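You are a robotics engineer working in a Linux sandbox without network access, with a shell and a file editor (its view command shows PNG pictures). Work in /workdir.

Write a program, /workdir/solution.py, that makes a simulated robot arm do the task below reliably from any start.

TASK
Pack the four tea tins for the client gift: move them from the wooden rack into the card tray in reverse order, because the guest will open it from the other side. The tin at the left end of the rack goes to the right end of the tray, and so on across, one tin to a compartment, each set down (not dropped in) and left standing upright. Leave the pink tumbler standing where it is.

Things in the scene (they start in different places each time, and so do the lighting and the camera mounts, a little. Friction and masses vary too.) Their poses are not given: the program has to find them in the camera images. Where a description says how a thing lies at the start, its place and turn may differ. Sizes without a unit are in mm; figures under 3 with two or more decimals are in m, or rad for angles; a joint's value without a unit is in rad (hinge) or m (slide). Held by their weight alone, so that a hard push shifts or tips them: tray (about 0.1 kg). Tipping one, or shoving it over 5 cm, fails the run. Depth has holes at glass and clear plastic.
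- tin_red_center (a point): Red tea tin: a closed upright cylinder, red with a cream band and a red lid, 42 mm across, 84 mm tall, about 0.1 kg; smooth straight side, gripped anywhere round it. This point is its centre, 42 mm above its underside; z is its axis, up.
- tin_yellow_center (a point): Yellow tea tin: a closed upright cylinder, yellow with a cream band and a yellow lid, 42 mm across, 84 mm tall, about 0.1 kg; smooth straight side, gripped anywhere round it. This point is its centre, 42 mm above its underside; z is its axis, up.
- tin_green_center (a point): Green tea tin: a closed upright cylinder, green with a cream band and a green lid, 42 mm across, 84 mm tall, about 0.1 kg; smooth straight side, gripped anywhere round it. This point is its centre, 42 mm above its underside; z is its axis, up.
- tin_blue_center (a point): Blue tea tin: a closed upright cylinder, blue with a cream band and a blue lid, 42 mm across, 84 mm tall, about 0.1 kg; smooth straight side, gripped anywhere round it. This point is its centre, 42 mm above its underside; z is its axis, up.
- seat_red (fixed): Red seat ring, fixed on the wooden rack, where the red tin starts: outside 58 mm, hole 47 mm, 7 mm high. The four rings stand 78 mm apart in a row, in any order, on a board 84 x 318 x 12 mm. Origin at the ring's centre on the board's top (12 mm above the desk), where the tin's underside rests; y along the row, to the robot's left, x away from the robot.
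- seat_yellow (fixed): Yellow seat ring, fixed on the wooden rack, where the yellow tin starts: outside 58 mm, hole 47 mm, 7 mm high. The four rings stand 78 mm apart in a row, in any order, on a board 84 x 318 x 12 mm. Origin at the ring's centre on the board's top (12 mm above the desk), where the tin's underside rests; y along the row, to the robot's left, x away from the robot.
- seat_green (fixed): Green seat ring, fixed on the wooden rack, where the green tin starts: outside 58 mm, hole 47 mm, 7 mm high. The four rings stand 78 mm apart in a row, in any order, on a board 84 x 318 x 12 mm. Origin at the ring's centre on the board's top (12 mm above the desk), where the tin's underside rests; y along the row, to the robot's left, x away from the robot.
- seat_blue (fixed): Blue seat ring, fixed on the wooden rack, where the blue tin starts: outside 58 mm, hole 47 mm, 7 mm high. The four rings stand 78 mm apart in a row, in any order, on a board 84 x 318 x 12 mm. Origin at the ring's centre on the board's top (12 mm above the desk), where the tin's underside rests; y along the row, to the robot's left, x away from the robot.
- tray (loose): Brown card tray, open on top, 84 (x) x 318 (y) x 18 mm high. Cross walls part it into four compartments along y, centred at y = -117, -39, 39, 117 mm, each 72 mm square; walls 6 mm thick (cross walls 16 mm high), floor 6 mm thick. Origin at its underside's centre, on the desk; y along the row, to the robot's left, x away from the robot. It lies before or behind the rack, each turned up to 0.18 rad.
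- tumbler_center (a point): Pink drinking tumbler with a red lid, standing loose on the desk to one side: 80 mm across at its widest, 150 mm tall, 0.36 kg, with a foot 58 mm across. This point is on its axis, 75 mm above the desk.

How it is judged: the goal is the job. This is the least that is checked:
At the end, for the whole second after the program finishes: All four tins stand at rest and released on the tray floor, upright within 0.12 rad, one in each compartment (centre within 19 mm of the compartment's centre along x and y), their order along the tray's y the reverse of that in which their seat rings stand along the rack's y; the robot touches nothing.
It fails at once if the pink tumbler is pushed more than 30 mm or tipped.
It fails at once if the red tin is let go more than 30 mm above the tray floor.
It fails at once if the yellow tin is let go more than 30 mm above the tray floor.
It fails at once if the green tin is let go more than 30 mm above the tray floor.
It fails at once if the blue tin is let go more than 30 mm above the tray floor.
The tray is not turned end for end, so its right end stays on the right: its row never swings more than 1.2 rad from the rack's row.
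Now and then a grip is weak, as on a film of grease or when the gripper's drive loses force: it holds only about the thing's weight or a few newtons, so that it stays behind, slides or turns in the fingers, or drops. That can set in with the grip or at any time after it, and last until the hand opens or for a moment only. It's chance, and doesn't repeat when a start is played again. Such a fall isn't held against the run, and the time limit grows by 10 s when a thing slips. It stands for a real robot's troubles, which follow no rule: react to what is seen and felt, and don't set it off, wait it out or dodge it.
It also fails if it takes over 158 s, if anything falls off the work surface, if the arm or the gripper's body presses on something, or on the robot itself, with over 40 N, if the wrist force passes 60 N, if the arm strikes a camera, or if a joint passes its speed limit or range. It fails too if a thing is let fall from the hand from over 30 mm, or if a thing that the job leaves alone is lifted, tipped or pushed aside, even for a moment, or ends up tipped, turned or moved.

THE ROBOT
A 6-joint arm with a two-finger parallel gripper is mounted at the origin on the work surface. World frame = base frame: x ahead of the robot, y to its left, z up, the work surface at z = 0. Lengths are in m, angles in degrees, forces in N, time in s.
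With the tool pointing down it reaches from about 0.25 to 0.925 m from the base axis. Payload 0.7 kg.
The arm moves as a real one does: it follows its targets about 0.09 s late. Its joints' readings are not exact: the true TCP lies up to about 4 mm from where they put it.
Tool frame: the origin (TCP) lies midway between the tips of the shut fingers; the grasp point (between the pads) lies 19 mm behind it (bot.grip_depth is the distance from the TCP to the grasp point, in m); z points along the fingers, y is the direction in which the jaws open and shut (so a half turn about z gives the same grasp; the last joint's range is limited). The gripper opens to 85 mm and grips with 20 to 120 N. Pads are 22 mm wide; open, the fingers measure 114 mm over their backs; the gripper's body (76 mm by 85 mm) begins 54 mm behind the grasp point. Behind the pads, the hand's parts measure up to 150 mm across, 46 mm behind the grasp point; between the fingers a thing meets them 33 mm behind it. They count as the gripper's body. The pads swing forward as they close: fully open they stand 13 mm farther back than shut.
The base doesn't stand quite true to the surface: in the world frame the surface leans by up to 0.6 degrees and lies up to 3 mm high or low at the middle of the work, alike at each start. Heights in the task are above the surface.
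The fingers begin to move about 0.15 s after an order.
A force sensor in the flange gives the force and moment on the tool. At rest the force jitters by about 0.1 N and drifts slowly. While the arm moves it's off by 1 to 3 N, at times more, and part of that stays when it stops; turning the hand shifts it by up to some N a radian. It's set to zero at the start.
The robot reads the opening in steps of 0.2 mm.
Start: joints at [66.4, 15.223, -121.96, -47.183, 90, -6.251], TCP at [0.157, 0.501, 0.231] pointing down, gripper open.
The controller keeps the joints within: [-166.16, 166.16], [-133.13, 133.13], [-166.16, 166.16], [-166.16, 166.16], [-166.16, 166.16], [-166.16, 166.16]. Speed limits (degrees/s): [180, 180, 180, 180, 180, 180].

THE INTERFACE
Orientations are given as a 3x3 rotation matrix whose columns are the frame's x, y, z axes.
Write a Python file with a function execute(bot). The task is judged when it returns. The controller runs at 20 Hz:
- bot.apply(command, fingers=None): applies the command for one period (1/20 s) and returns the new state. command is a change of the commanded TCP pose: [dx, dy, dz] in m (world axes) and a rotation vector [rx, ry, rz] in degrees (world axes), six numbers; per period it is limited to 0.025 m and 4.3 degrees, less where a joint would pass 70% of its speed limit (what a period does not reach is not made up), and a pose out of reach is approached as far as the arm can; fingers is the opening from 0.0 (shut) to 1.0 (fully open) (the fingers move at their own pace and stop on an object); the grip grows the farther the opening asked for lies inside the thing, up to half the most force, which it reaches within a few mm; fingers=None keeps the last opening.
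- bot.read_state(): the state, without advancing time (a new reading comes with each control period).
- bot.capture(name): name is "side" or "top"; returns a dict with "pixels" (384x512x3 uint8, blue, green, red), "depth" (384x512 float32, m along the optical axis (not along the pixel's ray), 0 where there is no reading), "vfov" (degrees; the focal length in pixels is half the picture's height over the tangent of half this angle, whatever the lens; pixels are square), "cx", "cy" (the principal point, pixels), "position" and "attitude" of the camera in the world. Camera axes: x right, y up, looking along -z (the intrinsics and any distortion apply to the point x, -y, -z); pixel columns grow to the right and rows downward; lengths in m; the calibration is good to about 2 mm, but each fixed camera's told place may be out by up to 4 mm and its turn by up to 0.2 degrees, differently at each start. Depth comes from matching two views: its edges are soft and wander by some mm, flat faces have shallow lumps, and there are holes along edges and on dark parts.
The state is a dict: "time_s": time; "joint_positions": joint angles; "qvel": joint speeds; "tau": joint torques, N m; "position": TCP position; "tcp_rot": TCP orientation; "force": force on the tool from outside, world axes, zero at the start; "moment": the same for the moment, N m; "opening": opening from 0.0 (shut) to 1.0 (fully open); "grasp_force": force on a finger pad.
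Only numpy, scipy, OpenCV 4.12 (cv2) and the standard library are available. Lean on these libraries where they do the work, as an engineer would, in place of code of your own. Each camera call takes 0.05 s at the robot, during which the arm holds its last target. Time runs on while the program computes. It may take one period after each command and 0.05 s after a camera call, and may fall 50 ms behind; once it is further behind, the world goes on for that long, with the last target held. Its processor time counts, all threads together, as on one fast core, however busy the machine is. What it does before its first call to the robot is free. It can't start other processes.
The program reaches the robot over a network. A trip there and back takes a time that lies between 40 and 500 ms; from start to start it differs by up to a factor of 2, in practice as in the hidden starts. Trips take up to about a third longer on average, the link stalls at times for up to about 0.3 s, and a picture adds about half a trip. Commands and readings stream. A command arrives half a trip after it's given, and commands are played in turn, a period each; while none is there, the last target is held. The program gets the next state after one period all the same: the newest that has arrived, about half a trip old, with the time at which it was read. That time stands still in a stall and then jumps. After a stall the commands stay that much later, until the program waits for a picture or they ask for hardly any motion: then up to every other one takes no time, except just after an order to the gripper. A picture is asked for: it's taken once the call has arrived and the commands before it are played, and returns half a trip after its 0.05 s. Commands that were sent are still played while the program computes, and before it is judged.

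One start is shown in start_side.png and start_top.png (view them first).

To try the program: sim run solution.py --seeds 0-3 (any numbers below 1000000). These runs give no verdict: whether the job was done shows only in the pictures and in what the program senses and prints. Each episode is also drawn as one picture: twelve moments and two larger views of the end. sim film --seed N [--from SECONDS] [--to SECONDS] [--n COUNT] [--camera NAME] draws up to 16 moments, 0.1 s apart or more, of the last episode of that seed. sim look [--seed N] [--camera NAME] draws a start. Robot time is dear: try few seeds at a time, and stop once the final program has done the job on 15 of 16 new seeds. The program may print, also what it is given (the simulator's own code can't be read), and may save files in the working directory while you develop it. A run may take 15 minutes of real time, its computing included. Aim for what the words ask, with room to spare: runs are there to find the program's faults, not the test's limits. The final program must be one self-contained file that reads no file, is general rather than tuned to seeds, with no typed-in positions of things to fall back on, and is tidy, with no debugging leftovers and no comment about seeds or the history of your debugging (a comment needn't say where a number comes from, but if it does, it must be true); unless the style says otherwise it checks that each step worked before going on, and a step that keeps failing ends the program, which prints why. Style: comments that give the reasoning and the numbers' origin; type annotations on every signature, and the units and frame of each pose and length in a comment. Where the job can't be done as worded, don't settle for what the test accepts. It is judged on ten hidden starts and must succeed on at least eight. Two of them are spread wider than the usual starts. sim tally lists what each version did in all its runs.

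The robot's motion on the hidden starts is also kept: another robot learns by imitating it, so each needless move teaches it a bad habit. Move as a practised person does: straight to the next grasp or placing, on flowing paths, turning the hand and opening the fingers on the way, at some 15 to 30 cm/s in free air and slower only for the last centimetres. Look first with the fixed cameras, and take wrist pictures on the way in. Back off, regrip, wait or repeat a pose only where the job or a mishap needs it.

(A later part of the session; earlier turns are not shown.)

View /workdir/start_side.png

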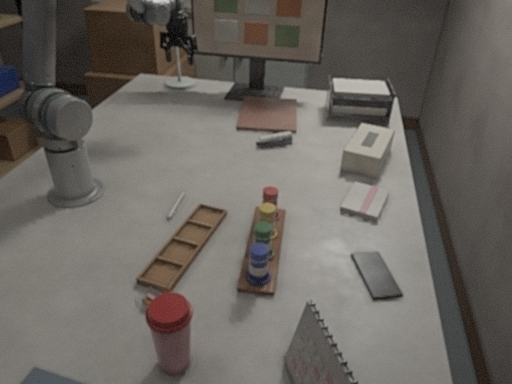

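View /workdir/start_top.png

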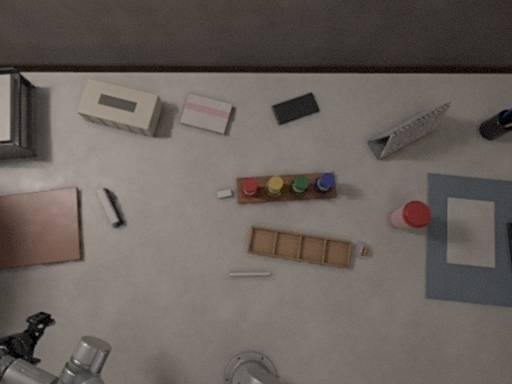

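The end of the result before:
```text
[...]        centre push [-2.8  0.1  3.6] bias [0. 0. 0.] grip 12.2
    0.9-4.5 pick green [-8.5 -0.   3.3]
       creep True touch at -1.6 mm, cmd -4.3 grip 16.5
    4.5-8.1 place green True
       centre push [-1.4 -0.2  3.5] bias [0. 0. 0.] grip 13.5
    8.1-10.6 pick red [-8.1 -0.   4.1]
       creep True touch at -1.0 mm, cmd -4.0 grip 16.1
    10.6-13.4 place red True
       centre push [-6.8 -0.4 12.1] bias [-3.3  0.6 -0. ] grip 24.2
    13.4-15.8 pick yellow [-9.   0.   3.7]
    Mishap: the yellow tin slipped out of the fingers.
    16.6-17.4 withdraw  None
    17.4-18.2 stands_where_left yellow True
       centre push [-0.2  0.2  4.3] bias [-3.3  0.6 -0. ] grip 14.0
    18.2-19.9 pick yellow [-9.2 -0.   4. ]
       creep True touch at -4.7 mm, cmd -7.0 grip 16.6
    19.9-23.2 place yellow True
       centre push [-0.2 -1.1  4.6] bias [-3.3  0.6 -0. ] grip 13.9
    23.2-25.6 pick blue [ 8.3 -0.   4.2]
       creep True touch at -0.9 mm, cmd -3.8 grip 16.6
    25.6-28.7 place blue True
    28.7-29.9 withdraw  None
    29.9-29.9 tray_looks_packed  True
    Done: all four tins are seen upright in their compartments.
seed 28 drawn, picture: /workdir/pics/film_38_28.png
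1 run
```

```bash
cd /workdir; awk '$1>15.4 && $1<17.2' data/r747706392.txt | cut -c1-80; sim film --seed 28 --from 15.3 --to 17.6 --n 12; sim tally | tail -5
```

```bash
cd /workdir; sed -n '1,105p;455,1200p' solution.py > /tmp/a; sed -n '1,105p' solution.py; awk 'length>110' solution.py | wc -l; python3 -m pyflakes solution.py 2>&1 | head
```

```text
15.44  462.6 30.6 57.0  463.0 31.2 58.3  0.4 0.2 0.7  41.1 68.6 0.0  -11 40 -142
15.50  462.6 30.6 57.0  463.0 31.1 58.4  0.1 -0.2 0.9  41.1 60.4 0.0  -11 40 -14
15.55  462.6 30.6 57.0  463.1 30.9 58.4  -0.5 0.0 1.3  41.1 52.9 0.0  -11 40 -14
15.59  462.6 30.6 57.0  463.0 30.9 58.3  -0.1 -0.4 1.2  41.1 46.7 0.0  -11 40 -1
15.65  462.6 30.6 57.0  462.4 31.3 58.2  -6.4 -0.3 12.8  41.1 41.6 22.8  -11 40 
15.70  460.9 30.9 57.0  462.3 31.3 58.3  -5.8 -0.6 9.3  41.1 41.6 24.2  -11 40 -
15.75  459.3 31.1 57.0  462.3 31.3 58.3  -5.6 -0.6 9.3  41.1 41.6 24.2  -11 40 -
15.80  459.3 31.1 59.1  462.3 31.3 58.3  -5.8 -0.6 9.2  41.1 41.6 24.2  -11 40 -
15.85  459.3 31.1 62.8  461.4 31.4 57.8  -5.9 0.4 0.7  41.1 41.6 17.3  -11 40 -1
15.90  459.3 31.1 68.9  461.2 31.5 57.6  -5.1 0.0 1.2  41.1 41.6 15.7  -11 40 -1
15.95  459.3 31.1 77.3  460.9 31.5 57.5  -1.3 -0.9 -1.0  41.1 41.8 4.2  -11 40 -
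15.99  459.3 31.1 86.1  460.5 31.6 57.7  -0.5 -1.2 -0.6  41.1 41.8 1.7  -11 40 -
16.05  459.4 31.1 93.6  459.6 31.8 57.7  0.5 -0.8 -0.4  40.1 41.8 0.9  -11 40 -1
16.10  461.6 30.6 99.5  459.2 31.7 58.7  0.8 -0.3 -0.5  40.1 41.8 1.5  -11 39 -1
16.15  466.8 29.5 104.4  458.1 31.7 61.6  -1.1 -0.5 -1.7  40.1 41.8 2.2  -11 39 
16.20  475.0 27.7 108.4  457.1 31.9 67.2  -0.3 -0.7 -2.0  40.1 41.8 2.4  -11 37 
16.25  486.0 25.2 111.5  456.0 32.1 74.8  1.2 0.6 -0.2  40.1 41.6 2.4  -11 36 -1
16.29  498.9 22.4 113.6  455.4 32.2 81.9  0.9 -0.9 -0.1  40.1 41.6 2.4  -11 34 -
16.35  512.4 19.4 114.8  456.3 32.0 91.1  0.1 -1.5 -1.0  40.1 41.3 2.4  -11 33 -
16.39  526.1 16.4 115.5  458.6 31.6 96.5  -1.2 -0.2 0.5  40.1 40.4 0.0  -11 32 -
16.44  526.1 16.4 115.5  463.7 30.5 101.6  -0.6 1.1 -0.5  58.0 40.2 0.0  -11 31 
16.49  526.1 16.4 115.5  471.7 28.9 105.6  -0.1 0.5 -0.4  58.0 40.2 0.0  -11 30 
16.55  526.1 16.4 115.5  484.4 26.3 109.2  -1.2 -2.2 0.3  58.0 40.2 0.0  -11 30 
16.60  526.1 16.4 117.5  497.4 23.3 111.9  -1.0 -1.0 2.1  58.0 40.2 0.0  -11 30 
16.64  526.1 16.4 121.2  509.2 20.7 114.4  -0.2 -2.0 1.9  58.0 40.2 0.0  -11 30 
16.69  526.0 16.4 127.3  520.9 18.0 116.7  2.6 -1.7 -1.2  58.0 40.2 0.0  -11 30 
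16.74  525.4 16.4 136.1  525.1 17.0 117.3  1.6 -1.4 0.7  58.0 40.2 0.0  -11 30 -
16.79  523.9 16.3 147.1  524.8 17.0 116.5  0.5 -0.0 0.5  58.0 43.7 0.0  -11 30 -
16.85  520.9 16.2 159.5  523.8 17.2 115.7  0.7 -0.4 0.2  58.0 51.9 0.0  -11 30 -
16.89  515.9 16.1 171.1  523.1 17.2 115.5  -0.0 0.0 -1.5  58.0 57.3 0.0  -11 30 
16.95  509.4 15.9 180.6  522.6 16.9 118.4  -0.0 -0.5 -1.6  58.0 58.0 0.0  -11 30
17.00  501.9 15.7 187.6  522.5 15.5 124.4  1.2 -0.2 0.2  58.0 58.0 0.0  -11 29 -
17.05  494.2 15.4 192.3  521.9 13.5 133.0  -0.4 -0.8 0.0  58.0 58.0 0.0  -11 28 
17.10  486.9 15.2 195.1  520.4 12.1 143.9  0.2 -0.2 -1.0  58.0 58.0 0.0  -11 26 
17.14  480.5 15.0 196.7  518.1 11.6 154.1  0.2 -1.2 -0.2  58.0 58.0 0.0  -10 24 
17.19  475.3 14.8 197.5  514.7 11.5 166.7  0.9 -0.0 0.0  58.0 58.0 0.0  -9 22 -1
picture: /workdir/pics/part_0_28.png
version 9, t_topple.py: 2 runs, on seeds 7-8; peak wrist force 13 N, highest fall 4 mm, largest shift of a thing to be left alone 0 mm
version 10, t_topple.py: 3 runs, on seeds 9-11; peak wrist force 20 N, highest fall 19 mm, largest shift of a thing to be left alone 0 mm
version 11, t_y.py: 5 runs, on seeds 20-24; peak wrist force 10 N, highest fall 0 mm, largest shift of a thing to be left alone 0 mm
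version 12, t_lean.py: 1 runs, on seeds 28; peak wrist force 14 N, highest fall 0 mm, largest shift of a thing to be left alone 0 mm
The program as it stands hasn't run.
```

```text
"""Pack four tea tins from the rack into the card tray, in reverse order.

Plan: look once with both fixed cameras, move the tins one after another, feeling for
the grip and for the touch-down, then check the tray with the cameras. After a mishap
(a tin left behind, dropped or toppled) look again and go on from what is seen.

Lengths are in m, angles in rad, forces in N and times in s unless said otherwise.
Frames:
  world  the robot's base frame.
  desk   world x and y, with z measured up from the desk (which leans by under 0.6
         degrees, too little to matter for orientations). All planning is done in it.
  tool   origin at the TCP, z along the fingers, y along the jaws' travel.
"""
from __future__ import annotations

import functools
import itertools
from dataclasses import dataclass
from typing import Any, Callable, Iterator

import cv2
import numpy as np
from scipy.interpolate import BSpline
from scipy.optimize import least_squares, minimize
from scipy.spatial.transform import Rotation

Array = np.ndarray
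UP = np.array([0.0, 0.0, 1.0])

# Sizes from the task description (m; heights above the desk).
TIN_RADIUS = 0.021
TIN_HEIGHT = 0.084
RACK_TOP = 0.012
RING_TOP = 0.019
RING_RADIUS = 0.029
RING_PLAY = 0.0025                       # (47 mm hole - 42 mm tin) / 2
PITCH = 0.078                            # between seats, and between compartments
BOARD_HALF = np.array([0.042, 0.159])    # half the outline of the tray, and of the rack
TRAY_FLOOR = 0.006
TRAY_RIM = 0.018
SLOT_HALF = 0.036
SLOT_Y = (0.117, 0.039, -0.039, -0.117)  # compartments along the tray's y, left to right

ARM_HEIGHT = 0.21                        # at the start the hand hangs higher than this

# Each tin's hue, its tolerance (OpenCV's 0-180 scale) and least saturation (0-255), read
# off the pictures. Red and yellow need more saturation, to part them from wood and card.
HUES = {"red": (178, 8, 85), "yellow": (24, 7, 85), "green": (68, 22, 45), "blue": (116, 14, 60)}

# Grip. The TCP goes 38 mm below the lid: the pads then hold the tin above its centre of
# mass and the palm (52 mm behind the TCP) stays 14 mm off the lid.
GRIP_DEPTH = 0.038
PAD_HOLD = 0.035        # length of tin between the pads, and so the most it can slide
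PAD_BACK = 0.023        # from the TCP back to the pads' middle: 19 mm, and their swing
STROKE = 0.085          # full opening
OPEN_WIDE = 0.072       # 15 mm a side, against the cameras' and the arm's errors
OPEN_NARROW = 0.058     # where a finger has little room
TOUCH_OPENING = 0.044   # touches the tin only if the hand is well off centre
GRIP_OPENING = 0.0411   # measured to give 16 N a pad: ample for a 1 N tin, and wedges little
FIRM_GRIP = 6.0         # pad force below which a grip is weak or empty
# Measured: the pad force keeps within about 0.5 N in a carry, and falls by 0.26 N for each
# mm, after the first few, that the tin sits farther out in the pads.
SLIDE_SIGN = 0.55
SLIDE_GAUGE = 260.0     # N/m

# Motion.
PERIOD = 0.05
CRUISE = 0.28           # m/s in free air
ACCELERATION = 1.0      # m/s^2, along the path and across it
BRAKING = 0.5           # m/s^2 into a grasp or a placing, so that the arm arrives settled
TURN_RATE = 1.0         # rad/s; the controller clips at 1.5
# The arm is stiff (measured: 5 to 15 N for each mm that it is held back) and a touch is
# known only some 0.45 s later, so contact is sought slowly and never far past the reading.
CREEP = 0.005           # m/s, where the height of the contact is known
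SEARCH = 0.010          # m/s, where it is not
LEAD = 0.004            # most that the target may run ahead of the last reading
BUMP_FORCE = 25.0       # far above the sensor's error in motion and from turning the hand
TOUCH_FORCE = 4.0       # just above that error at creeping speed
JOINT_RATE = 1.5        # rad/s; the controller clips at 2.2, and what it clips is lost
# Inside the controller's limits; also keeps the upper arm from leaning back, the elbow and
# the wrist off their singularities, and the wrist from folding onto the forearm.
JOINT_RANGE = np.radians([[-150, -15, -165, -135, 25, -156], [150, 90, -20, 90, 155, 156]])
TIGHT = 0.004           # with less room than this under the hand, a grasp is crept into
MARGIN = 0.008          # least height of the hand over anything it passes

MAX_TRIES = 6           # for each tin
LAST_START = 146.0      # no move is begun later: one takes up to some 10 s of the 158 s


class Mishap(Exception):
    """A step went wrong; a fresh look may put it right."""


class Bump(Mishap):
    """The hand, or the tin in it, ran into something."""


class GiveUp(Exception):
    """The job cannot go on."""


class NoPath(GiveUp):
    """No clear path was found between two poses."""


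4
```

View /workdir/pics/part_0_28.png

```bash
cd /workdir; awk 'length>110{print FILENAME":"NR": "$0}' solution.py; sed -n '/^class Arm/,$p' solution.py
```

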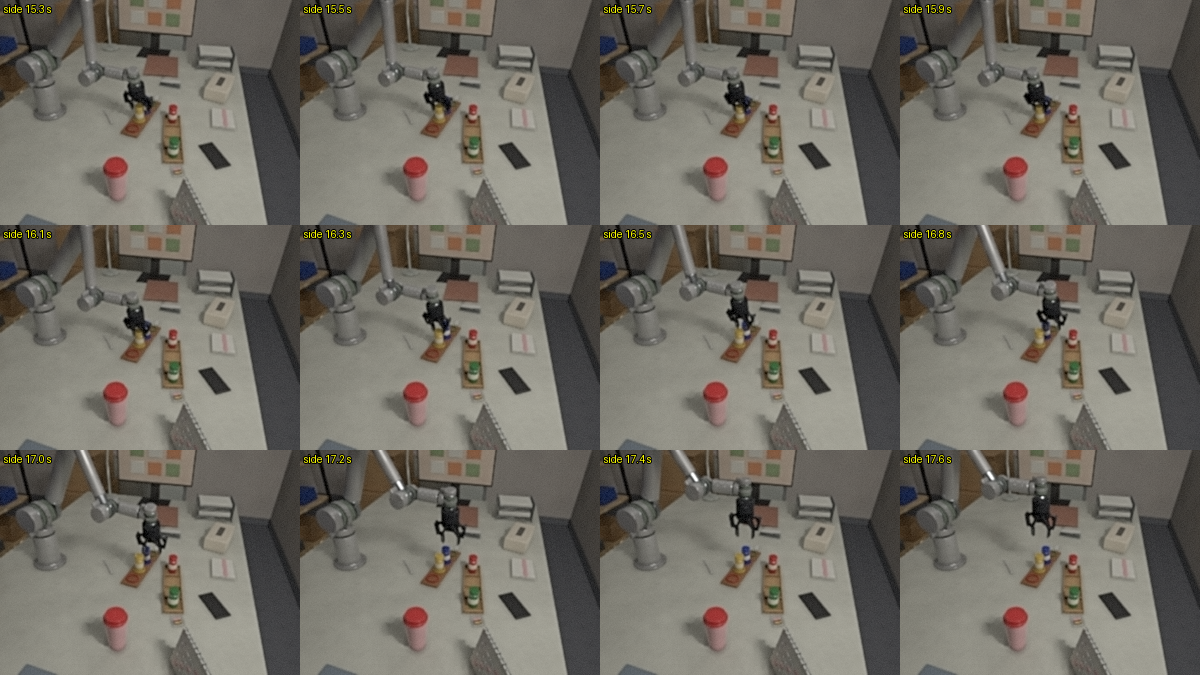

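```text
solution.py:499:     skin = 0.05 * np.array([-UP, *(unit(heading(a) - 0.5 * UP) for a in np.arange(6) * np.pi / 3)]) - 0.015 * UP
solution.py:564:         return clearance(self.poses(np.linspace(self.marks[1], self.marks[-2], count)), shape, obstacles) > MARGIN
solution.py:925:         if clearance([placing_pose(target.centre, rotation, held)], hand_points(OPEN_WIDE), obstacles) < TIGHT:
solution.py:963:                 self.carry_path(colour, grasp.pose, placing_pose(move.target.centre, move.rotation, held), held)
class Arm:
    """Streams poses (desk frame) to the robot and keeps its newest reading."""

    def __init__(self, bot: Any, plane: Array) -> None:
        self.bot = bot
        self.plane = plane  # world z of the desk = plane . (x, y, 1)
        self.state = bot.read_state()
        self.target = Pose(self.position, self.state["tcp_rot"])
        self.opening = STROKE  # m, as ordered

    @property
    def position(self) -> Array:
        """The TCP (m, desk frame) as last read."""
        world = self.state["position"]
        return world - (self.plane @ np.append(world[:2], 1.0)) * UP

    @property
    def gap(self) -> float:
        """The opening (m) as last read."""
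        return self.state["opening"] * STROKE

    def step(self, pose: Pose) -> None:
        move = pose.position - self.target.position
        move = move + (self.plane[:2] @ move[:2]) * UP
        turn = np.degrees(turn_between(self.target.rotation, pose.rotation))
        self.state = self.bot.apply(np.r_[move, turn], self.opening / STROKE)
        self.target = pose

    def resync(self) -> None:
        """With the arm at rest, make up for any command that the controller has clipped."""
        self.state = self.bot.read_state()
        off_turn = np.linalg.norm(turn_between(self.target.rotation, self.state["tcp_rot"]))
        if np.linalg.norm(self.position - self.target.position) > 0.005 or off_turn > 0.03:
            self.target = Pose(self.position, self.state["tcp_rot"])

    def nudge(self, move: Array) -> None:
        """Move the target by `move` (m, desk frame) in one period."""
        self.step(Pose(self.target.position + move, self.target.rotation))

    def hold(self, periods: int) -> None:
        for _ in range(periods):
            self.step(self.target)

    def wait_for(self, condition: Callable[[], bool], timeout: float = 2.0) -> bool:
        """Hold still until `condition` is met, for at most `timeout` (s) of readings.

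        The readings' clock stands still while the link stalls, so a stall is not a timeout.
        """
        deadline = self.state["time_s"] + timeout
        while not condition() and self.state["time_s"] < deadline:
            self.hold(1)
        return condition()

    def follow(self, poses: list[Pose]) -> Iterator[int]:
        """Play a path, yielding the periods left before each; a bump is a mishap."""
        start = self.position
        for index, pose in enumerate(poses):
            yield len(poses) - index
            self.step(pose)
            # Until the reading leaves the start it still shows the last grasp or placing.
            under_way = np.linalg.norm(self.position - start) > 0.015
            if under_way and np.linalg.norm(self.state["force"]) > BUMP_FORCE:
                raise Bump("the hand bumped into something")

    def yield_to_force(self) -> None:
        """Take the target back to where the arm was stopped."""
        back = self.position - self.target.position
        periods = int(np.linalg.norm(back) / 0.015) + 1
        for _ in range(periods):
            self.nudge(back / periods)

    def move(self, poses: list[Pose]) -> None:
        for _ in self.follow(poses):
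            pass


class Packer:
    """The job: what is known of the scene, and the steps that change it."""

    def __init__(self, bot: Any) -> None:
        self.bot = bot
        self.tries = dict.fromkeys(HUES, 0)
        self.shifts = {"top": np.zeros(3), "side": np.zeros(3)}  # m, desk frame
        self.bias = np.zeros(3)  # m, desk frame: where the hand finds a tin, less where it is seen
        self.bias_felt = False
        for remaining in (2, 1, 0):
            try:
                self.first_look()
                break
            except Mishap as mishap:
                if not remaining:
                    raise GiveUp(str(mishap)) from mishap

    def capture(self) -> list[View]:
        shots = {name: self.bot.capture(name) for name in self.shifts}
        return [View(shots[name], shift) for name, shift in self.shifts.items()]

    def first_look(self) -> None:
        top, side = self.capture()
        self.tall = tall_things(top)
        lids = {colour: find_lid(top, self.tall, colour) for colour in HUES}
        order = sorted(lids, key=lambda colour: -lids[colour][1])  # left to right
        row = np.array([lids[colour] for colour in order])
        if np.abs(np.linalg.norm(np.diff(row, axis=0), axis=1) - PITCH).max() > 0.012:
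            raise Mishap("the tins seen do not stand in a row 78 mm apart")
        along = np.array(SLOT_Y) @ row
        rack = Board(row.mean(axis=0) * [1, 1, 0], np.arctan2(-along[0], along[1]))
        tray = find_tray(top, rack)

        # The two cameras err alike in size but independently, so the truth is taken to lie
        # midway. The median guards against a lid hidden from the side.
        shift = np.median([side.lid_centre(lid) - lid for lid in row], axis=0) / 2
        self.shifts = {"top": shift, "side": -shift}
        self.rack = Board(rack.centre + shift, rack.yaw)
        self.tray = Board(tray.centre + shift, tray.yaw)
        self.tins = {c: Tin(lids[c] + shift - TIN_HEIGHT / 2 * UP, UP) for c in order}
        self.slots = {colour: 3 - index for index, colour in enumerate(order)}
        top.points += shift
        self.clutter = map_clutter(top, self.rack, self.tray)
        # Bare desk, as opposed to the floor beyond its edge or what is hidden.
        self.desk = HeightMap()
        self.desk.add(top.points[top.valid & (np.abs(top.points[..., 2]) < 0.006)] + UP)
        self.arm = Arm(self.bot, (top.plane + side.plane) / 2)
        self.home = self.arm.target  # out of both cameras' way

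    def obstacles(self, ignore: str | None = None) -> HeightMap:
        """Map of all that is on the desk but the tin to `ignore`, widened by 5 mm."""
        world = HeightMap(self.clutter.heights.copy())
        world.add(np.vstack([self.rack.relief(is_tray=False), self.tray.relief(is_tray=True)]))
        for colour, tin in self.tins.items():
            if colour != ignore:
                world.add(tin.surface((0.005, 0.010, 0.015, TIN_RADIUS), 18, 28))
        return world.widened(1)

    def packed_pose(self, colour: str) -> Tin:
        return Tin(self.tray.slot(self.slots[colour]) + TIN_HEIGHT / 2 * UP, UP)

    def is_packed(self, colour: str) -> bool:
        tin = self.tins[colour]
        offset = (tin.centre - self.packed_pose(colour).centre) @ self.tray.axes
        # The walls leave a tin 15 mm of play; the rest is for the error in seeing it.
        return tin.upright and bool(np.all(np.abs(offset) < [0.018, 0.018, 0.008]))

    def slot_is_free(self, colour: str) -> bool:
        skin = self.packed_pose(colour).surface((TIN_RADIUS,), 6, 16)
        return all(tin.distance(skin).min() > 0.008 for c, tin in self.tins.items() if c != colour)

    # ---- looking again

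    def stands_where_left(self, colour: str) -> bool:
        """Look from where the hand is; True if the tin is upright about where it was left."""
        tin = find_tin(self.capture(), self.tall, colour)
        self.arm.resync()
        if tin is None or not tin.upright or np.linalg.norm(tin.centre - self.tins[colour].centre) > 0.015:
            return False
        self.tins[colour] = tin
        return True

    def tray_looks_packed(self) -> bool:
        """Look from where the hand is. The side camera sees every lid past the arm."""
        views = self.capture()
        return all(lid_is_seen(views, colour, tin.centre + TIN_HEIGHT / 2 * UP)
                   for colour, tin in self.tins.items())

    def survey(self) -> None:
        """Move the arm out of the way and find the tray and all the tins anew."""
        self.arm.move(self.empty_path(self.home, 0.0, self.arm.opening).timed(CRUISE))
        for _ in range(5):
            before, views = self.tins, self.capture()
            seen = {colour: find_tin(views, self.tall, colour) for colour in before}
            self.tins = {colour: seen[colour] or before[colour] for colour in before}
            lost = [colour for colour in seen if seen[colour] is None]
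            # A toppled tin may still be rolling: it must be seen twice in one place.
            rolling = any(not tin.upright and np.linalg.norm(tin.centre - before[colour].centre) > 0.004
                          for colour, tin in self.tins.items())
            if not lost and not rolling:
                break
        self.arm.resync()
        if lost:
            raise GiveUp(f"the {lost[0]} tin is nowhere to be seen")
        self.tray = find_tray(views[0], self.rack)

    # ---- paths

    def empty_path(self, goal: Pose, drop: float, opening: float, least_lift: float = 0.0) -> Arch:
        """Path for the empty hand, which first rises straight until it is clear of things."""
        start, obstacles = self.arm.target, self.obstacles()
        lift = max(least_lift, rise_to_clear(start, opening, obstacles))
        # Should the straight way pass too near the base, bow out from it.
        middle = (start.position + goal.position) / 2
        bow = middle + 0.15 * unit(middle * [1, 1, 0])
        return plan_arch(start, goal, lift, drop, hand_points(opening), obstacles, ((bow,),))

    def carry_path(self, colour: str, start: Pose, goal: Pose, held: Tin) -> Arch:
        """A low path, so that a tin which slips falls little and tends to stay on its feet.

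        The hand rises by the pads' hold on the tin before it moves across: a tin that
        stays behind is not knocked over, and one that slides still clears the tray's walls.
        At that height the path goes around the other tins. `held` is in the tool frame.
        """
        shape = np.vstack([hand_points(2 * TIN_RADIUS), held.surface((TIN_RADIUS + 0.008,), 3, 16)])
        side = np.sign((goal.position - start.position) @ heading(self.tray.yaw))
        detours = []
        # A detour leaves the rack, meets the tray, or both, square to the row for this far (m).
        for out, back in sorted(itertools.product((0.0, 0.06, 0.1), repeat=2), key=sum)[1:]:
            leaving = [start.position + side * out * heading(self.rack.yaw)] if out else []
            meeting = [goal.position - side * back * heading(self.tray.yaw)] if back else []
            detours.append((*leaving, *meeting))
        return plan_arch(start, goal, PAD_HOLD, PAD_HOLD, shape, self.obstacles(colour), tuple(detours))

    def approach_path(self, grasp: Grasp) -> Arch:
        """Path to a grasp; for a tight one, to where the creeping starts."""
        goal = Pose(grasp.pose.position + self.bias + grasp.creep * UP, grasp.pose.rotation)
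        drop = max(0.02, rise_to_clear(goal, grasp.opening, self.obstacles()))
        return self.empty_path(goal, drop, grasp.opening)

    # ---- choosing the next move

    def free_spots(self, colour: str, radius: float, obstacles: HeightMap) -> Array:
        """Places (m, desk frame) with `radius` (m) of bare desk around, nearest the tin first."""
        def room(free: Array) -> Array:
            return cv2.distanceTransform(free.astype(np.uint8), cv2.DIST_L2, 5) * HeightMap.CELL

        bare = (self.desk.widened(1).heights > 0) & (obstacles.heights < 0.004)
        good = (room(bare) > radius) & (room(obstacles.heights < 0.03) > radius + 0.04)
        spots = HeightMap.grid()[::6, ::6][good[::6, ::6]]
        spots = spots[np.abs(np.linalg.norm(spots, axis=1) - 0.58) < 0.18]  # easy reach
        return spots[np.argsort(np.linalg.norm(spots - self.tins[colour].centre, axis=1))][:60]

    def move_to_tray(self, colour: str, grasp: Grasp, obstacles: HeightMap) -> Move:
        """Stand a tin in its compartment, with the jaws across the row."""
        held = self.tins[colour].in_tool_frame(grasp.pose)
        rotation = Rotation.align_vectors([UP, heading(self.tray.yaw)], [held.axis, [0, 1, 0]])[0].as_matrix()
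        target = self.packed_pose(colour)
        if clearance([placing_pose(target.centre, rotation, held)], hand_points(OPEN_WIDE), obstacles) < TIGHT:
            raise NoPath(f"there is no room for the hand at the {colour} tin's compartment")
        return Move(colour, grasp, target, rotation, packs=True)

    def move_to_desk(self, colour: str, grasp: Grasp, obstacles: HeightMap) -> Move:
        """Stand a tin on free desk or, if the grasp rules that out, lay it where one does not."""
        tin = self.tins[colour]
        held = tin.in_tool_frame(grasp.pose)
        if grasp.can_stand_tin:
            axis, height, radius = UP, TIN_HEIGHT / 2, 0.035
        else:
            axis, height, radius = unit(tin.axis * [1, 1, 0]), TIN_RADIUS, 0.07
        righting = Rotation.align_vectors([axis], [tin.axis])[0].as_matrix()
        turns = Rotation.from_rotvec(np.outer([0.0, 0.5, -0.5, 1.0, -1.0, 1.7, -1.7], UP)).as_matrix()
        shape = hand_points(OPEN_WIDE)
        for spot, turn in itertools.product(self.free_spots(colour, radius, obstacles), turns):
            target, rotation = Tin(spot + height * UP, turn @ axis), turn @ righting @ grasp.pose.rotation
            least = 2 * MARGIN if target.upright else 0.0  # beside a lying tin the tips are low
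            pose = placing_pose(target.centre, rotation, held)
            if (turns_back(rotation) and clearance([pose], shape, obstacles) > least
                    and (target.upright or can_be_stood(target, obstacles))):
                return Move(colour, grasp, target, rotation, packs=False)
        raise NoPath(f"there is no room to put the {colour} tin")

    def plan_move(self, colour: str, may_pack: bool) -> Move | None:
        """How to move a tin: to its compartment if it may and can go there, else to the desk."""
        tin, obstacles = self.tins[colour], self.obstacles(colour)
        across = self.rack.yaw if self.rack.covers(tin.centre, 0.0) else self.tray.yaw
        for grasp in grasp_options(tin, across, obstacles):
            try:
                # With much slant the hand would not fit between the tins in the tray.
                if grasp.slant < 0.35 and may_pack and self.slot_is_free(colour):
                    move = self.move_to_tray(colour, grasp, obstacles)
                else:
                    move = self.move_to_desk(colour, grasp, obstacles)
                # No tin is taken up before there is a way to it and a way to put it down.
                held = tin.in_tool_frame(grasp.pose)
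                self.approach_path(grasp)
                self.carry_path(colour, grasp.pose, placing_pose(move.target.centre, move.rotation, held), held)
                return move
            except NoPath:
                continue
        return None

    def to_do(self) -> list[str]:
        """The tins not yet packed: any that are astray, then the rack's by the shortest round."""
        def urgency(colour: str) -> tuple[bool, bool]:
            # Lying tins, and those in the wrong compartment, may be in the way of the others.
            tin = self.tins[colour]
            return not tin.upright, bool(self.tray.covers(tin.centre, 0.02))

        def empty_travel(order: tuple[str, ...]) -> float:
            starts = [self.arm.target.position] + [self.tray.slot(self.slots[c]) for c in order]
            return sum(np.linalg.norm((self.tins[c].centre - p)[:2]) for c, p in zip(order, starts))

        loose = [colour for colour in self.tins if not self.is_packed(colour)]
        seated = [c for c in loose if self.tins[c].upright and self.rack.covers(self.tins[c].centre, 0.0)]
        astray = sorted((c for c in loose if c not in seated), key=urgency, reverse=True)
        return astray + list(min(itertools.permutations(seated), key=empty_travel))

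    def next_move(self) -> Move:
        """Move the first tin on the list or, if the hand has no room there, a neighbour of it."""
        colour = self.to_do()[0]
        if move := self.plan_move(colour, may_pack=True):
            return move

        def distance(tin: Tin) -> float:
            return float(np.linalg.norm((tin.centre - self.tins[colour].centre)[:2]))

        crowding = 0.11  # half the hand's width and a tin's radius, with some to spare
        for other in sorted(self.tins, key=lambda c: distance(self.tins[c]))[1:]:
            if distance(self.tins[other]) < crowding:
                if move := self.plan_move(other, may_pack=distance(self.packed_pose(other)) > crowding):
                    return move
        raise GiveUp(f"the hand cannot get at the {colour} tin where it is")

    # ---- picking

    def pick(self, colour: str, grasp: Grasp) -> Tin:
        """Go to a tin and grip it. Returns how it sits in the tool frame."""
        arm, tin = self.arm, self.tins[colour]
        path = self.approach_path(grasp)
        closing = GRIP_OPENING if self.bias_felt else TOUCH_OPENING
        arm.opening = grasp.opening
        for left in arm.follow(path.timed(0.13 if tin.upright else 0.05)):
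            # The fingers take 0.3 s to start and reach the tin; by then the arm has stopped.
            if left <= 2 and not grasp.creep:
                arm.opening = closing
        if grasp.creep:
            arm.wait_for(lambda: np.linalg.norm(arm.position - path.end.position) < 0.003)
            self.creep_down(grasp.creep, arm.state["force"][2], SEARCH)
            self.let_go(grasp.opening)
            arm.opening = closing

        arm.wait_for(lambda: arm.gap < grasp.opening - 0.003)
        unloaded = arm.state["force"]
        in_ring = tin.upright and self.rack.covers(tin.centre, 0.0)
        if not self.bias_felt:
            # The first grasp may be 10 mm off, and a full grip would wedge the tin in its ring.
            arm.wait_for(lambda: arm.gap < TOUCH_OPENING + 0.0015 or arm.state["grasp_force"] > FIRM_GRIP)
            arm.hold(1)
            arm.opening = GRIP_OPENING
            self.centre_on_tin(unloaded)
        if not self.await_grip():
            # A tin is there but the fingers hardly press: take hold afresh where the hand is.
            print(f"The grip on the {colour} tin is weak; gripping again.")
            self.let_go(grasp.opening)
            arm.wait_for(lambda: arm.gap > TOUCH_OPENING + 0.005)
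            arm.opening = GRIP_OPENING
            if not self.await_grip():
                raise Mishap(f"no firm grip on the {colour} tin")
        # The jaws have centred the tin between them; the rest is as it was seen.
        rotation = grasp.pose.rotation
        held = Tin((tin.centre + self.bias - arm.position) @ rotation * [1, 0, 1], tin.axis @ rotation)
        if in_ring:
            self.centre_on_tin(unloaded)
        self.bias_felt = True
        return held

    def await_grip(self) -> bool:
        """Wait for the closing fingers; True if they press firmly on a tin's width."""
        arm = self.arm
        arm.wait_for(lambda: arm.gap < TOUCH_OPENING - 0.001)
        if arm.wait_for(lambda: arm.state["grasp_force"] > FIRM_GRIP, 0.4):
            if arm.gap < TOUCH_OPENING + 0.001:
                return True
            raise Mishap("the fingers are stopped wider than a tin")
        if arm.gap < GRIP_OPENING + 0.0003:
            raise Mishap("the fingers shut on nothing")
        return False

    def centre_on_tin(self, unloaded: Array) -> None:
        """Give way to a sideways push from a tin in its ring, and keep the correction.

        `unloaded` is the force (N, world axes) read before the fingers touched.
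        """
        arm = self.arm
        jaws = arm.target.rotation[:, 1]
        push = (arm.state["force"] - unloaded) @ jaws
        if abs(push) < 3.0:  # the sensor's error as the arm settles reaches 2 N
            return
        # The error is what the arm has given way, plus the ring's play, the slack in the
        # jaws and the give of the grip (measured: 12 N/mm).
        slack = max(arm.gap - 2 * TIN_RADIUS, 0.0)
        error = (arm.position - arm.target.position) @ jaws
        error += np.sign(push) * (RING_PLAY + slack) + push / 12e3
        self.bias = self.bias + error * jaws
        for _ in range(2):
            arm.nudge(error / 2 * jaws)

    # ---- placing

    def check_held(self, colour: str) -> None:
        """Tell a weak grip from an empty one: asked to shut 1 mm more, only empty jaws do."""
        arm = self.arm
        slack = arm.state["grasp_force"] < FIRM_GRIP / 2
        arm.opening = GRIP_OPENING - 0.001 if slack else GRIP_OPENING

        def empty() -> bool:
            return slack and arm.gap < GRIP_OPENING - 0.0005

        # Even to hold just the tin's weight a pad needs some 0.4 N. With less the tin is
        # likely gone, and the hand waits to know rather than come down on top of it.
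        arm.wait_for(lambda: empty() or arm.state["grasp_force"] > 0.3)
        if empty():
            raise Mishap(f"the {colour} tin slipped out of the fingers")

    def carry(self, colour: str, goal: Pose, held: Tin) -> tuple[bool, float]:
        """Carry the `held` tin (tool frame) to `goal`.

        A tin that has slid in the pads would meet the floor early and hard, so at any sign
        of that the hand stops on its way down, short of the goal by the most it may have slid.
        Returns whether the grip stayed sound, and the upward force (N) read in free air.
        """
        arm = self.arm
        picked_at = arm.position[2]
        at_rest: list[float] = []
        lifts = [arm.state["force"][2]]
        slide = 0.0

        def over_goal(height: float) -> bool:
            offset = arm.target.position - goal.position
            return bool(np.linalg.norm(offset[:2]) < 0.002 and offset[2] < height)

        for _ in range(3):
            try:
                for _ in arm.follow(self.carry_path(colour, arm.target, goal, held).timed(0.08)):
                    self.check_held(colour)
                    pad = arm.state["grasp_force"]
                    if len(lifts) == len(at_rest) + 1 and arm.position[2] < picked_at + 0.001:
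                        at_rest.append(pad)  # the readings lag, so the first show the grip at rest
                    lifts.append(arm.state["force"][2])
                    # The first two readings may show the grip still building up.
                    fall = min(at_rest[2:] or at_rest[-1:]) - pad
                    if pad < FIRM_GRIP:
                        slide = PAD_HOLD
                    elif fall > SLIDE_SIGN:
                        slide = max(slide, min(fall / SLIDE_GAUGE + 0.006, PAD_HOLD))
                    if slide and over_goal(slide + 0.004):  # a period's travel is 4 mm
                        break
                return not slide, float(np.median(lifts[-20:]))
            except Bump:
                if over_goal(PAD_HOLD):
                    return False, float(np.median(lifts[-20:]))
                slide = PAD_HOLD
                arm.yield_to_force()  # the next path starts from here, and so runs higher
        raise GiveUp(f"the {colour} tin keeps running into something")

    def creep_down(self, distance: float, unloaded: float, speed: float) -> bool:
        """Go down at `speed` (m/s) by at most `distance` (m); True if a touch is felt.

        `unloaded` is the upward force (N) read in free air.
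        """
        arm = self.arm
        start = arm.target.position[2]
        end = start - distance

        def touching() -> bool:
            # Higher up, where a false alarm would drop the tin, ask for a clearer touch.
            low = arm.position[2] < end + 0.015
            return arm.state["force"][2] > unloaded + TOUCH_FORCE * (1.0 if low else 2.25)

        # Even on a slow link, LEAD a trip makes well over 2 mm/s.
        for _ in range(round((distance / 0.002 + 1.0) / PERIOD)):
            if touching() or arm.position[2] < end + 0.001:
                break
            # The first 2 mm need no reading, so that the motion before runs on unbroken.
            lowest = max(end, min(arm.position[2] - LEAD, start - 0.002))
            arm.nudge(-np.clip(arm.target.position[2] - lowest, 0.0, speed * PERIOD) * UP)
        return touching()

    def let_go(self, opening: float) -> None:
        """Open the fingers, meanwhile taking off any press, so that the hand does not spring."""
        arm = self.arm
        arm.opening = opening
        press = max(arm.position[2] - arm.target.position[2], 0.0)
        for _ in range(3):  # the fingers start 0.15 s after the order, the arm only 0.09 s
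            arm.nudge(min(press, 0.015) / 3 * UP)

    def place(self, move: Move, held: Tin) -> bool:
        """Carry the `held` tin (tool frame) over, set it down by feel, and let go.

        True if it was felt to land as expected.
        """
        arm, colour = self.arm, move.colour
        # From the rack's top to the tray's floor the height is known to about 1 mm; after
        # a mishap it is known only as well as the tin was seen.
        doubt = 0.0005 if self.tries[colour] == 1 and self.tins[colour].upright else 0.004
        goal = placing_pose(move.target.centre + self.bias + doubt * UP, move.rotation, held)
        sound, unloaded = self.carry(colour, goal, held)
        if not sound:
            print(f"The {colour} tin may have slid in the fingers; feeling for the floor.")
        # In a weak grip the floor pushes the tin up unfelt, hence the limit to the creep.
        distance = arm.target.position[2] - goal.position[2] + 2 * doubt + 0.006
        landed = self.creep_down(distance, unloaded, CREEP if sound else SEARCH)
        expected = abs(arm.position[2] - goal.position[2] + doubt) < doubt + 0.004
        self.let_go(OPEN_WIDE)
        self.tins[colour] = move.target
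        return sound and landed and expected

    def withdraw(self) -> None:
        """Lift the hand up and toward the base, where the side camera sees under it."""
        start = self.arm.target
        back = start.position - 0.06 * unit(start.position * [1, 1, 0])
        jaws = unit(start.rotation[:, 1] * [1, 1, 0])
        goal = Pose(np.append(back[:2], max(0.2, back[2] + 0.03)), tool_rotation(jaws, -UP))
        # Straight up past a tin's height first, since a lost tin may stand anywhere.
        lift = max(RACK_TOP + TIN_HEIGHT + 2 * MARGIN - start.position[2], 0.005)
        self.arm.move(self.empty_path(goal, 0.0, self.arm.opening, lift).timed(CRUISE))

    # ---- the job

    def run(self) -> None:
        while self.to_do():
            if self.arm.state["time_s"] > LAST_START:
                raise GiveUp("time is up")
            move = self.next_move()
            colour = move.colour
            self.tries[colour] += 1
            if self.tries[colour] > MAX_TRIES:
                raise GiveUp(f"the {colour} tin is not in place after {MAX_TRIES} tries")
            try:
                sure = self.place(move, self.pick(colour, move.grasp)) and move.packs
            except Mishap as mishap:
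                print(f"Mishap: {mishap}.")
                sure = False
                if isinstance(mishap, Bump):
                    self.arm.yield_to_force()
                self.let_go(max(self.arm.opening, OPEN_NARROW))
            if sure and self.to_do():
                continue
            self.withdraw()
            # If the tin stands where it was left, nothing else has been disturbed.
            as_believed = sure or self.stands_where_left(colour)
            if not as_believed or not (self.to_do() or self.tray_looks_packed()):
                self.survey()


def execute(bot: Any) -> None:
    try:
        Packer(bot).run()
        print("Done: all four tins are seen upright in their compartments.")
    except (GiveUp, Mishap) as reason:
        print(f"Stopped: {reason}.")
```

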